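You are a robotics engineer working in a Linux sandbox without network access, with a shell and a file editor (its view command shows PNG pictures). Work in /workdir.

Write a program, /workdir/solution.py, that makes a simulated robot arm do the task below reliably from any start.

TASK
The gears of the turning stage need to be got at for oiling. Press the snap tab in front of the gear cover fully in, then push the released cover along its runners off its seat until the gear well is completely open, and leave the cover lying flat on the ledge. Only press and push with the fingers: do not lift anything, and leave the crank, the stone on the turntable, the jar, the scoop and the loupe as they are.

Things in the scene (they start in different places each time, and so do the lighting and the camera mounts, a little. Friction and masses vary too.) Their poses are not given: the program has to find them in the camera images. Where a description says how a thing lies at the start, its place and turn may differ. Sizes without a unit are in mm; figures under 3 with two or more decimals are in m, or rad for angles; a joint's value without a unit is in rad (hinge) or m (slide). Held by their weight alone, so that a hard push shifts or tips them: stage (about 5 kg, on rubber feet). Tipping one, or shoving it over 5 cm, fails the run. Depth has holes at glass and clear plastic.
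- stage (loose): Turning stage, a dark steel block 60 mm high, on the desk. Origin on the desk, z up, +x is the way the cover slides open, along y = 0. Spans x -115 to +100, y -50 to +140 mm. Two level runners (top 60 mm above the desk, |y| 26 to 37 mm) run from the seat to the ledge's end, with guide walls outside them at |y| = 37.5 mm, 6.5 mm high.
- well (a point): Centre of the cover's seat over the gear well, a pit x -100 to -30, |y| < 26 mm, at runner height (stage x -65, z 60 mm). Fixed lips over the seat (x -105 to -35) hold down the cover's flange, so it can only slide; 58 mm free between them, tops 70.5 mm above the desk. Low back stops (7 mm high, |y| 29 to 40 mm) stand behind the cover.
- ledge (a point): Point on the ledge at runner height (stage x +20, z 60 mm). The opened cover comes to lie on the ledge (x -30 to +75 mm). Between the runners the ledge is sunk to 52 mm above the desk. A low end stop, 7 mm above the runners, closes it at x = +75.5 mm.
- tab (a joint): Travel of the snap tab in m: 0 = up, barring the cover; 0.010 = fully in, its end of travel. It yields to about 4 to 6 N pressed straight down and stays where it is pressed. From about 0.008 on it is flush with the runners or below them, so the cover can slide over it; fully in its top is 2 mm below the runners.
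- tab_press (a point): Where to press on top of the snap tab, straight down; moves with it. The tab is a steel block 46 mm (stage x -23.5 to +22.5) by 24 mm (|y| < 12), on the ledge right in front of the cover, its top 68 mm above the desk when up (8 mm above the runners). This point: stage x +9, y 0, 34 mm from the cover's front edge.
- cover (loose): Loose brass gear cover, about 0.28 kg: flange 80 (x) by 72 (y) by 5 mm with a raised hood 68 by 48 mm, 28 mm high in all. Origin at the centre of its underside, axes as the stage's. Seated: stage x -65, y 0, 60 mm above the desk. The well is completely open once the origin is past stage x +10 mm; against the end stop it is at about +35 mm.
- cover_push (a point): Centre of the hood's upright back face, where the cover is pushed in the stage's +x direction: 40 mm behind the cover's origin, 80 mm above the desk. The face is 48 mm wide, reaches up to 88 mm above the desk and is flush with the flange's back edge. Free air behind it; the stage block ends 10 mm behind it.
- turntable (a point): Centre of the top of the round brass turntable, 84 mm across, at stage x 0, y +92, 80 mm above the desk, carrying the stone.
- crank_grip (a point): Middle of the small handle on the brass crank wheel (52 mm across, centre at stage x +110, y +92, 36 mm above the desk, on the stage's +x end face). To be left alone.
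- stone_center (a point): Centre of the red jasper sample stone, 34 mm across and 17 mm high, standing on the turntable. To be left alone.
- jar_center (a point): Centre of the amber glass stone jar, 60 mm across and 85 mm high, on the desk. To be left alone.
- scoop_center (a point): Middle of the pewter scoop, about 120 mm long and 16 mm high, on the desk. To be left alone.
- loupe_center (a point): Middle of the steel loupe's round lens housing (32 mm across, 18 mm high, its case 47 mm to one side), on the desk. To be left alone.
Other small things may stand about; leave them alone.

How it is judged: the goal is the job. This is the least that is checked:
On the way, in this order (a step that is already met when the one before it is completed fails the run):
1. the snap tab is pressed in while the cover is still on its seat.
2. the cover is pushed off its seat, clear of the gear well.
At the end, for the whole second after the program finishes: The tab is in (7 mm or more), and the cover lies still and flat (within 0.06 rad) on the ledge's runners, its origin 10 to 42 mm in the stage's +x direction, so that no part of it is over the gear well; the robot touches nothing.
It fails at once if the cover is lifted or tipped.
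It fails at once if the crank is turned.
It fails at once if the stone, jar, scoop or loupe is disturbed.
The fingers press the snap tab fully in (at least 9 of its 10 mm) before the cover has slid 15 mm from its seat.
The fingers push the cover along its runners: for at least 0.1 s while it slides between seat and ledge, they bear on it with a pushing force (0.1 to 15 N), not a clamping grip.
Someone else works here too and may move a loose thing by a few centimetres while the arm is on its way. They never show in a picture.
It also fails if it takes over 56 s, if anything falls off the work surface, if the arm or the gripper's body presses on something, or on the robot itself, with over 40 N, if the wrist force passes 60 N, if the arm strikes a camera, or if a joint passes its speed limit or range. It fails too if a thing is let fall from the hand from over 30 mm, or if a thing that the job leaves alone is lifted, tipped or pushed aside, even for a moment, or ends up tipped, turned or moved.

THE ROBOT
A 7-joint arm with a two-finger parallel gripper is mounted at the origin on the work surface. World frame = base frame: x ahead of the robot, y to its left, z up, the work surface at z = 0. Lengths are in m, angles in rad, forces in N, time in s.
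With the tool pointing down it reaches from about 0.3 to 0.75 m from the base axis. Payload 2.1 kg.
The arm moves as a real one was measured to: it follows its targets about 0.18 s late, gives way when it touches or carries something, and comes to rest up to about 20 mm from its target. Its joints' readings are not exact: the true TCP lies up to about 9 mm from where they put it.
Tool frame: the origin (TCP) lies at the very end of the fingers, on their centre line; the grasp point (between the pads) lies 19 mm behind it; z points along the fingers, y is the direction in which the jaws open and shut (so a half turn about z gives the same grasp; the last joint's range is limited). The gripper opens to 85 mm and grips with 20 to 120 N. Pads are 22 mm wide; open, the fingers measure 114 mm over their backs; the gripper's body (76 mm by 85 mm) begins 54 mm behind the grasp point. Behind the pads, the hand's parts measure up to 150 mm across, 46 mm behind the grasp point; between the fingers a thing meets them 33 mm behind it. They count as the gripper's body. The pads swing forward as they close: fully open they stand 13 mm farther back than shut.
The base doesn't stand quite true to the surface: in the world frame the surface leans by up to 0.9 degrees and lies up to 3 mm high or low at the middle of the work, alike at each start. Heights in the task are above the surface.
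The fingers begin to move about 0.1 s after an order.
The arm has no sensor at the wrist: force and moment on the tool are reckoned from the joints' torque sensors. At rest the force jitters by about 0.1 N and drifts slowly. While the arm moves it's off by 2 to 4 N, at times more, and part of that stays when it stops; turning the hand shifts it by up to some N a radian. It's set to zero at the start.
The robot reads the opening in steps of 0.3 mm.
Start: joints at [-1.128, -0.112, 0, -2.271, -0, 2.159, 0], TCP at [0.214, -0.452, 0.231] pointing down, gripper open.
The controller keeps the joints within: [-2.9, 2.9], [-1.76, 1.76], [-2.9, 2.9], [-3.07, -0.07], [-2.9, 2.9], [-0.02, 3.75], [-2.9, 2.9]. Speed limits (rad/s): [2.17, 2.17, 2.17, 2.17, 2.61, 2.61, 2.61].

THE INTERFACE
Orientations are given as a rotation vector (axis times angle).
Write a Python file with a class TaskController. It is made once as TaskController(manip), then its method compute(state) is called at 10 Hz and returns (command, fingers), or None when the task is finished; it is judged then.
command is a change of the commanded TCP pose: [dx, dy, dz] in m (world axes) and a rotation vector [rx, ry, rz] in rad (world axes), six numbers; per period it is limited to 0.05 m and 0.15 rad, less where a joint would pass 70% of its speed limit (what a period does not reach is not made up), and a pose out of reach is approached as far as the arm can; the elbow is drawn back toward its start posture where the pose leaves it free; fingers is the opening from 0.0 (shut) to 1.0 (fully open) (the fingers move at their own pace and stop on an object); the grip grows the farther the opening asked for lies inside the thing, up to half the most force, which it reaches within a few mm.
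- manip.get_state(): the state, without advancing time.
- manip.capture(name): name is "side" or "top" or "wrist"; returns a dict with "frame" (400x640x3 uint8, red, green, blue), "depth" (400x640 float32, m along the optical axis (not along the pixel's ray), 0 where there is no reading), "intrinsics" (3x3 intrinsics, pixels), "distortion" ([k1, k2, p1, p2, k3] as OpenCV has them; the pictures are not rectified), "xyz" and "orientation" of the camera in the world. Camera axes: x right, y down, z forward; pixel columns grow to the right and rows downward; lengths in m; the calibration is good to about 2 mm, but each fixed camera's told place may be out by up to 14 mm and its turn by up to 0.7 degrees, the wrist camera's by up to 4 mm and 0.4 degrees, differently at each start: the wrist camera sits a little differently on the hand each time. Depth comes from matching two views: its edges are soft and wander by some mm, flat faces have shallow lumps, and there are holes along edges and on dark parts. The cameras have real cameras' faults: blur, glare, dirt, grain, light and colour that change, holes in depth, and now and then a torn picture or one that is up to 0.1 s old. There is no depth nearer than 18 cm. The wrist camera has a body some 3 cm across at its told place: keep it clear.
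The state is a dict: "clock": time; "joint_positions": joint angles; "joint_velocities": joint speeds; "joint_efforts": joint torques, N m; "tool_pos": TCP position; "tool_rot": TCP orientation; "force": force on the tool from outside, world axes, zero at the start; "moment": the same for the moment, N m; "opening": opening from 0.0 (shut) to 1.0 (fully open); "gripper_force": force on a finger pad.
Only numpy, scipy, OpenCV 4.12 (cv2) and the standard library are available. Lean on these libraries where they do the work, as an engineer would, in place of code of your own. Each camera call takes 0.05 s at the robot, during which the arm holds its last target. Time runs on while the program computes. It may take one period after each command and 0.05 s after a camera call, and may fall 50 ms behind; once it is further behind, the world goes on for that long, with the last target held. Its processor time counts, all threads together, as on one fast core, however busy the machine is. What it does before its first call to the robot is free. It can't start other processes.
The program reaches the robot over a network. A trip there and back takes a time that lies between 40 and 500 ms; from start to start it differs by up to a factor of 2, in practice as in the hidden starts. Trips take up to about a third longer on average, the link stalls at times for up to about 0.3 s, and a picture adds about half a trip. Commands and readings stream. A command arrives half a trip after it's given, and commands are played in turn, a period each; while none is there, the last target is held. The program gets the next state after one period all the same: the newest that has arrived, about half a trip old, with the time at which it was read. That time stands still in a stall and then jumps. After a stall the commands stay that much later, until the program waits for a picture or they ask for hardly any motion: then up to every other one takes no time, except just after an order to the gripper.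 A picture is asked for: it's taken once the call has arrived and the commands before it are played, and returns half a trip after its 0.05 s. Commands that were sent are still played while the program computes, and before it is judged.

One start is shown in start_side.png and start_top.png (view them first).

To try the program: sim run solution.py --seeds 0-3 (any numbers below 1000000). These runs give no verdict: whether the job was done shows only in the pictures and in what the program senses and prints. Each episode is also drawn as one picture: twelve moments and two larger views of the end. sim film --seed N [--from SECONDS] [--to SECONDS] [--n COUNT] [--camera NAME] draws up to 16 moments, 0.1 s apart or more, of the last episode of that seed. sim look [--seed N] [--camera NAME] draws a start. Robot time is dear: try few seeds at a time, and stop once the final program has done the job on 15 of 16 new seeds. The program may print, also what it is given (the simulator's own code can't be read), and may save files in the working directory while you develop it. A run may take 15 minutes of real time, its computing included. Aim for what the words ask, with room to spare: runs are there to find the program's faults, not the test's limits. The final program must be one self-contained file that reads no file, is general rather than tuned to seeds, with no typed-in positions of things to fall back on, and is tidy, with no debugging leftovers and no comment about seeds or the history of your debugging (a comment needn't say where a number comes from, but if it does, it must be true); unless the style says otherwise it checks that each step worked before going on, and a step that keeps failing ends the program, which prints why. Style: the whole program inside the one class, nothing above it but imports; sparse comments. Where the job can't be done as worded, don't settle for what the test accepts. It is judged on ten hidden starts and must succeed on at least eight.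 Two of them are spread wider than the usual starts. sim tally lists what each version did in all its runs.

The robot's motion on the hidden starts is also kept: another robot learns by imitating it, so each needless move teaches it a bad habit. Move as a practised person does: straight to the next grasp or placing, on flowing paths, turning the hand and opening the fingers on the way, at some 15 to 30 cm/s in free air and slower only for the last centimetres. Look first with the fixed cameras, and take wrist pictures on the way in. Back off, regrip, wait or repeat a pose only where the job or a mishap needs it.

View /workdir/start_side.png

View /workdir/start_top.png

```bash
cd /workdir; ls -la; sim --help; sim run --help; sim look --help; sim film --help; nproc; python3 -c "import cv2,scipy,numpy;print(cv2.__version__,scipy.__version__,numpy.__version__)"; python3 -c "import matplotlib"
```

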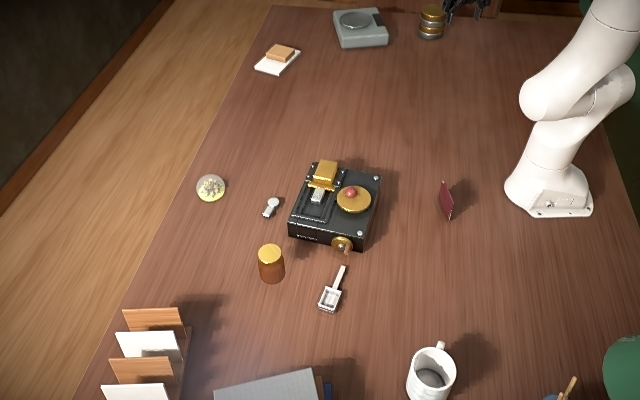

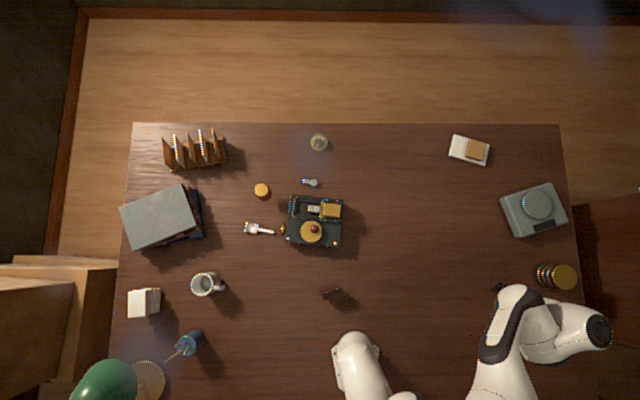

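```text
total 640
drwxr-xr-x  3 agent agent   4096 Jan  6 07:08 .
drwxr-xr-x 23 root  root    4096 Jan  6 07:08 ..
drwxr-xr-x  2 agent agent   4096 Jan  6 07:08 pics
-rw-r--r--  1 agent agent 287970 Jan  1  1970 start_side.png
-rw-r--r--  1 agent agent 350443 Jan  1  1970 start_top.png
usage: sim [-h] {run,look,film,tally} ...

positional arguments:
  {run,look,film,tally}

options:
  -h, --help            show this help message and exit
usage: sim run [-h] [--seeds SEEDS] [--film] program

positional arguments:
  program

options:
  -h, --help     show this help message and exit
  --seeds SEEDS
  --film
usage: sim look [-h] [--seed SEED] [--camera CAMERA]

options:
  -h, --help       show this help message and exit
  --seed SEED
  --camera CAMERA
usage: sim film [-h] [--seed SEED] [--from START] [--to STOP] [--n N]
                [--camera CAMERA]

options:
  -h, --help       show this help message and exit
  --seed SEED
  --from START
  --to STOP
  --n N
  --camera CAMERA
4
4.12.0 1.16.1 2.3.5
Traceback (most recent call last):
  File "<string>", line 1, in <module>
    import matplotlib
ModuleNotFoundError: No module named 'matplotlib'
```

```bash
cd /workdir; for s in 1 2 3 4 5 6 7 8; do sim look --seed $s --camera side; done; sim look --seed 1 --camera wrist; ls pics; sim tally
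```

```text
picture: /workdir/pics/look_1.png
picture: /workdir/pics/look_2.png
picture: /workdir/pics/look_3.png
picture: /workdir/pics/look_4.png
picture: /workdir/pics/look_5.png
picture: /workdir/pics/look_6.png
picture: /workdir/pics/look_7.png
picture: /workdir/pics/look_8.png
picture: /workdir/pics/look_9.png
look_1.png
look_2.png
look_3.png
look_4.png
look_5.png
look_6.png
look_7.png
look_8.png
look_9.png
no runs yet
```

```bash
cd /workdir; python3 -c "
import cv2,numpy as np
a=[cv2.imread(f'pics/look_{i}.png') for i in range(1,10)]
print([x.shape for x in a])
cv2.imwrite('m.png',np.vstack([np.hstack(a[i*3:i*3+3]) for i in range(3)]))"
```

View /workdir/m.png

```text
[(400, 640, 3), (400, 640, 3), (400, 640, 3), (400, 640, 3), (400, 640, 3), (400, 640, 3), (400, 640, 3), (400, 640, 3), (400, 640, 3)]
```

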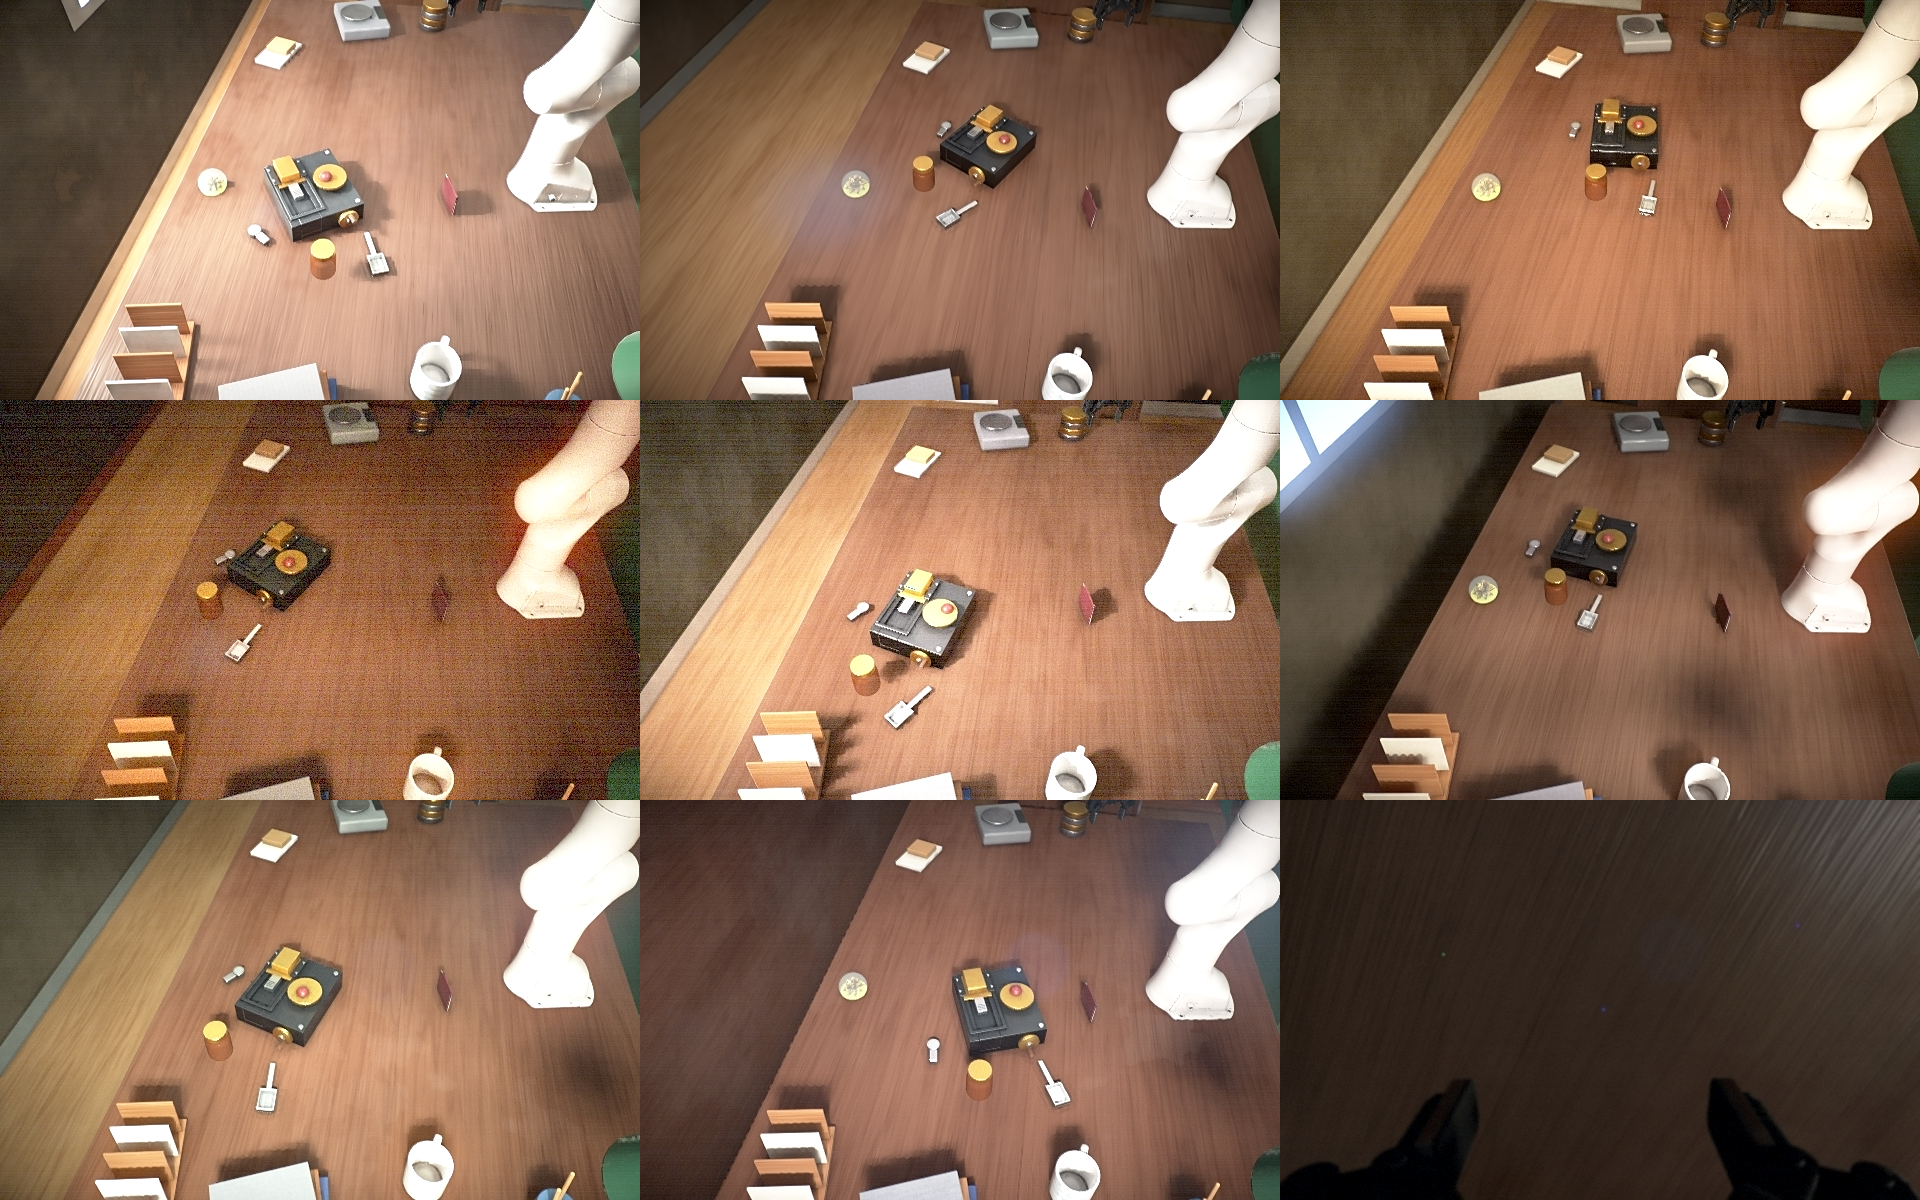

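```bash
cd /workdir; mkdir -p data dev; cat > dev/cap.py <<'E'
import numpy as np, pickle, glob
class TaskController:
    def __init__(s, manip): s.m=manip
    def compute(s, st):
        d={'state':st}
        for n in ('side','top','wrist'):
            d[n]=s.m.capture(n); print(n, s.m.get_state()['clock'], d[n]['xyz'], d[n]['orientation'], np.round(d[n]['intrinsics'],1).tolist(), d[n]['distortion'])
        print(st)
        k=len(glob.glob('/workdir/data/s*.pkl'))
        pickle.dump(d,open(f'/workdir/data/s{k}_{int(abs(d["side"]["xyz"][0])*1e6)}.pkl','wb'))
        return None
E
time sim run dev/cap.py --seeds 1-6; ls data; sim tally
```

```text
seed 1: ran (1.86 s)
  peaks (forces smoothed over 0.04 s; joint_speed as a share of its limit): {'wrist_N': 0.07, 'joint_speed': 0.0}
  printed:
    side 0.1333 [0.41814605 0.96901943 0.98282354] [-0.23767835  2.85264253 -1.1257313 ] [[493.7, 0.0, 316.4], [0.0, 493.7, 177.2], [0.0, 0.0, 1.0]] [0. 0. 0. 0. 0.]
    top 0.325 [0.34149544 0.13265654 1.22160348] [-2.06801234  2.16079406 -0.18196408] [[291.9, 0.0, 324.3], [0.0, 291.9, 207.9], [0.0, 0.0, 1.0]] [0. 0. 0. 0. 0.]
    wrist 0.5167 [ 0.17431534 -0.3771256   0.37203985] [2.74846643 0.61683654 0.10408341] [[406.3, 0.0, 309.5], [0.0, 406.3, 193.1], [0.0, 0.0, 1.0]] [0. 0. 0. 0. 0.]
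    {'clock': 0.0, 'joint_positions': array([-1.12799675e+00, -1.11132600e-01,  3.38984098e-06, -2.27256390e+00,
            5.19479935e-06,  2.15924121e+00, -7.61296563e-06]), 'joint_velocities': array([-0.00130575, -0.00012199,  0.00146603,  0.001015  ,  0.00057972,
            0.00058826,  0.00084493]), 'joint_efforts': array([  0.09727874, -26.37031562,   0.06048131,  22.80296347,
             0.60415991,   2.57741514,   0.09073544]), 'tool_pos': array([ 0.21390346, -0.45107186,  0.23028641]), 'tool_rot': array([-2.65405021,  1.6787608 ,  0.00290299]), 'force': array([0., 0., 0.]), 'moment': array([ 0.00494915, -0.01132342,  0.00335015]), 'gripper_force': 0.0, 'opening': 0.9990632318501169}
seed 2: ran (1.83 s)
  peaks (forces smoothed over 0.04 s; joint_speed as a share of its limit): {'wrist_N': 0.07, 'joint_speed': 0.0}
  printed:
    side 0.1333 [0.41683441 0.97771986 1.00606765] [-0.30203501  2.84074808 -1.11870268] [[493.7, 0.0, 316.4], [0.0, 493.7, 177.2], [0.0, 0.0, 1.0]] [0. 0. 0. 0. 0.]
    top 0.3167 [0.36006149 0.14568851 1.23577979] [-2.14694859  2.11494947 -0.21897252] [[291.9, 0.0, 324.3], [0.0, 291.9, 207.9], [0.0, 0.0, 1.0]] [0. 0. 0. 0. 0.]
    wrist 0.4917 [ 0.17431392 -0.37713048  0.37204268] [2.74846632 0.61683693 0.10408361] [[406.3, 0.0, 309.5], [0.0, 406.3, 193.1], [0.0, 0.0, 1.0]] [0. 0. 0. 0. 0.]
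    {'clock': 0.0, 'joint_positions': array([-1.12797209e+00, -1.11131973e-01,  1.51751492e-05, -2.27254737e+00,
           -1.47413624e-05,  2.15925591e+00,  4.59893861e-06]), 'joint_velocities': array([ 0.00093512,  0.00048328,  0.00073723, -0.00140335,  0.00039244,
           -0.0001858 ,  0.00037599]), 'joint_efforts': array([ 9.30525567e-02, -2.63957641e+01,  1.90440219e-02,  2.27696575e+01,
            5.87058359e-01,  2.56864843e+00,  6.11805084e-02]), 'tool_pos': array([ 0.21392118, -0.45107574,  0.23029486]), 'tool_rot': array([-2.65410644,  1.67873088,  0.00287745]), 'force': array([0., 0., 0.]), 'moment': array([ 0.00124643,  0.00650268, -0.0035416 ]), 'gripper_force': 0.0, 'opening': 0.9990632318501169}
seed 3: ran (1.8 s)
  peaks (forces smoothed over 0.04 s; joint_speed as a share of its limit): {'wrist_N': 0.07, 'joint_speed': 0.0}
  printed:
    side 0.125 [0.39763047 0.98711924 0.97221465] [-0.28457777  2.8277347  -1.18444764] [[493.7, 0.0, 316.4], [0.0, 493.7, 177.2], [0.0, 0.0, 1.0]] [0. 0. 0. 0. 0.]
    top 0.3 [0.37215263 0.12939437 1.23478553] [-2.16055062  2.11209231 -0.15287138] [[291.9, 0.0, 324.3], [0.0, 291.9, 207.9], [0.0, 0.0, 1.0]] [0. 0. 0. 0. 0.]
    wrist 0.4667 [ 0.17431769 -0.37712522  0.37203927] [2.74846594 0.61683688 0.10408353] [[406.3, 0.0, 309.5], [0.0, 406.3, 193.1], [0.0, 0.0, 1.0]] [0. 0. 0. 0. 0.]
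    {'clock': 0.0, 'joint_positions': array([-1.12798986e+00, -1.11135270e-01, -3.12683498e-06, -2.27254945e+00,
            2.98570698e-05,  2.15923155e+00,  1.03770431e-05]), 'joint_velocities': array([ 0.00014325,  0.00078269, -0.00047128, -0.00105014, -0.00034253,
           -0.0014863 ,  0.00017816]), 'joint_efforts': array([  0.12120072, -26.38392452,   0.03351897,  22.74433749,
             0.58633756,   2.58474075,   0.09652178]), 'tool_pos': array([ 0.21390941, -0.45107315,  0.23029343]), 'tool_rot': array([-2.6540122 ,  1.67879488,  0.00287527]), 'force': array([0., 0., 0.]), 'moment': array([-0.00329387, -0.00457908, -0.0070022 ]), 'gripper_force': 0.0, 'opening': 0.9990632318501169}
seed 4: ran (1.84 s)
  peaks (forces smoothed over 0.04 s; joint_speed as a share of its limit): {'wrist_N': 0.07, 'joint_speed': 0.0}
  printed:
    side 0.1333 [0.43353647 0.93902176 0.99725097] [-0.23103586  2.88467073 -1.11384281] [[493.7, 0.0, 316.4], [0.0, 493.7, 177.2], [0.0, 0.0, 1.0]] [0. 0. 0. 0. 0.]
    top 0.3167 [0.34419061 0.1183933  1.22137454] [-2.20656945  2.01979346 -0.18696778] [[291.9, 0.0, 324.3], [0.0, 291.9, 207.9], [0.0, 0.0, 1.0]] [0. 0. 0. 0. 0.]
    wrist 0.5 [ 0.17431427 -0.37712493  0.37203975] [2.74846624 0.61683682 0.10408352] [[406.3, 0.0, 309.5], [0.0, 406.3, 193.1], [0.0, 0.0, 1.0]] [0. 0. 0. 0. 0.]
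    {'clock': 0.0, 'joint_positions': array([-1.12799244e+00, -1.11131828e-01,  1.00007410e-05, -2.27253476e+00,
            9.01719483e-06,  2.15923030e+00, -2.93872516e-05]), 'joint_velocities': array([-4.49171294e-04, -7.30774072e-04, -8.68361907e-04,  6.03968069e-05,
            2.39298598e-04, -8.67138713e-04,  1.74224500e-04]), 'joint_efforts': array([ 1.03002175e-01, -2.64182021e+01,  2.33873334e-02,  2.27747419e+01,
            5.73725085e-01,  2.60514791e+00,  5.44641165e-02]), 'tool_pos': array([ 0.21391291, -0.45107764,  0.23029825]), 'tool_rot': array([-2.65408199,  1.67872417,  0.00287776]), 'force': array([0., 0., 0.]), 'moment': array([ 0.01300601, -0.00934146,  0.01396697]), 'gripper_force': 0.0, 'opening': 0.9990632318501169}
seed 5: ran (1.87 s)
  peaks (forces smoothed over 0.04 s; joint_speed as a share of its limit): {'wrist_N': 0.07, 'joint_speed': 0.0}
  printed:
    side 0.1417 [0.39685649 0.96485588 0.99286477] [-0.24903289  2.83319522 -1.1320772 ] [[493.7, 0.0, 316.4], [0.0, 493.7, 177.2], [0.0, 0.0, 1.0]] [0. 0. 0. 0. 0.]
    top 0.3333 [0.35551471 0.14195804 1.21146054] [-2.11182553  2.15538566 -0.20245886] [[291.9, 0.0, 324.3], [0.0, 291.9, 207.9], [0.0, 0.0, 1.0]] [0. 0. 0. 0. 0.]
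    wrist 0.525 [ 0.17431652 -0.37712958  0.37204161] [2.74846626 0.61683672 0.10408348] [[406.3, 0.0, 309.5], [0.0, 406.3, 193.1], [0.0, 0.0, 1.0]] [0. 0. 0. 0. 0.]
    {'clock': 0.0, 'joint_positions': array([-1.12798848e+00, -1.11151258e-01,  5.23608371e-06, -2.27257739e+00,
            1.24981459e-05,  2.15920728e+00, -3.49372074e-05]), 'joint_velocities': array([-0.00075464, -0.00140185,  0.00028941, -0.00032103,  0.00032616,
           -0.00247658, -0.00070533]), 'joint_efforts': array([  0.11456623, -26.42493604,   0.04879779,  22.73157581,
             0.56872203,   2.56176296,   0.10248372]), 'tool_pos': array([ 0.21390349, -0.45105706,  0.23028666]), 'tool_rot': array([-2.65406099,  1.67870562,  0.0029362 ]), 'force': array([0., 0., 0.]), 'moment': array([-0.00109916,  0.0029421 ,  0.00471621]), 'gripper_force': 0.0, 'opening': 0.9990632318501169}
seed 6: ran (1.95 s)
  peaks (forces smoothed over 0.04 s; joint_speed as a share of its limit): {'wrist_N': 0.07, 'joint_speed': 0.0}
  printed:
    side 0.1583 [0.41526166 0.96356315 0.98699394] [-0.27344429  2.85242023 -1.15574484] [[493.7, 0.0, 316.4], [0.0, 493.7, 177.2], [0.0, 0.0, 1.0]] [0. 0. 0. 0. 0.]
    top 0.375 [0.37921289 0.11790273 1.21922146] [-2.15072191  2.11695922 -0.17808636] [[291.9, 0.0, 324.3], [0.0, 291.9, 207.9], [0.0, 0.0, 1.0]] [0. 0. 0. 0. 0.]
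    wrist 0.5917 [ 0.17431593 -0.37712497  0.37203946] [2.74846637 0.61683666 0.10408363] [[406.3, 0.0, 309.5], [0.0, 406.3, 193.1], [0.0, 0.0, 1.0]] [0. 0. 0. 0. 0.]
    {'clock': 0.0, 'joint_positions': array([-1.12801672e+00, -1.11154268e-01,  4.57422859e-06, -2.27255731e+00,
           -2.08310202e-05,  2.15925274e+00, -3.23276212e-06]), 'joint_velocities': array([ 8.94539666e-05, -8.49534007e-04, -6.56010613e-04,  1.72608030e-04,
           -3.37644654e-05, -9.59822840e-04,  3.17889928e-04]), 'joint_efforts': array([  0.12651437, -26.37175232,   0.04833608,  22.77493351,
             0.55647104,   2.58285993,   0.07137835]), 'tool_pos': array([ 0.21389417, -0.45108541,  0.23030121]), 'tool_rot': array([-2.65407644,  1.67879356,  0.00286847]), 'force': array([0., 0., 0.]), 'moment': array([0.00572192, 0.00208227, 0.00265386]), 'gripper_force': 0.0, 'opening': 0.9990632318501169}
6 run
s0_397630.pkl
s1_416834.pkl
s2_433536.pkl
s3_418146.pkl
s4_396856.pkl
s5_415261.pkl
version 1, dev/cap.py: 6 runs, on seeds 1-6; peak wrist force 0 N, highest fall 0 mm, largest shift of a thing to be left alone 0 mm
The program as it stands hasn't run.

real	0m7.877s
user	0m0.030s
sys	0m0.000s
```

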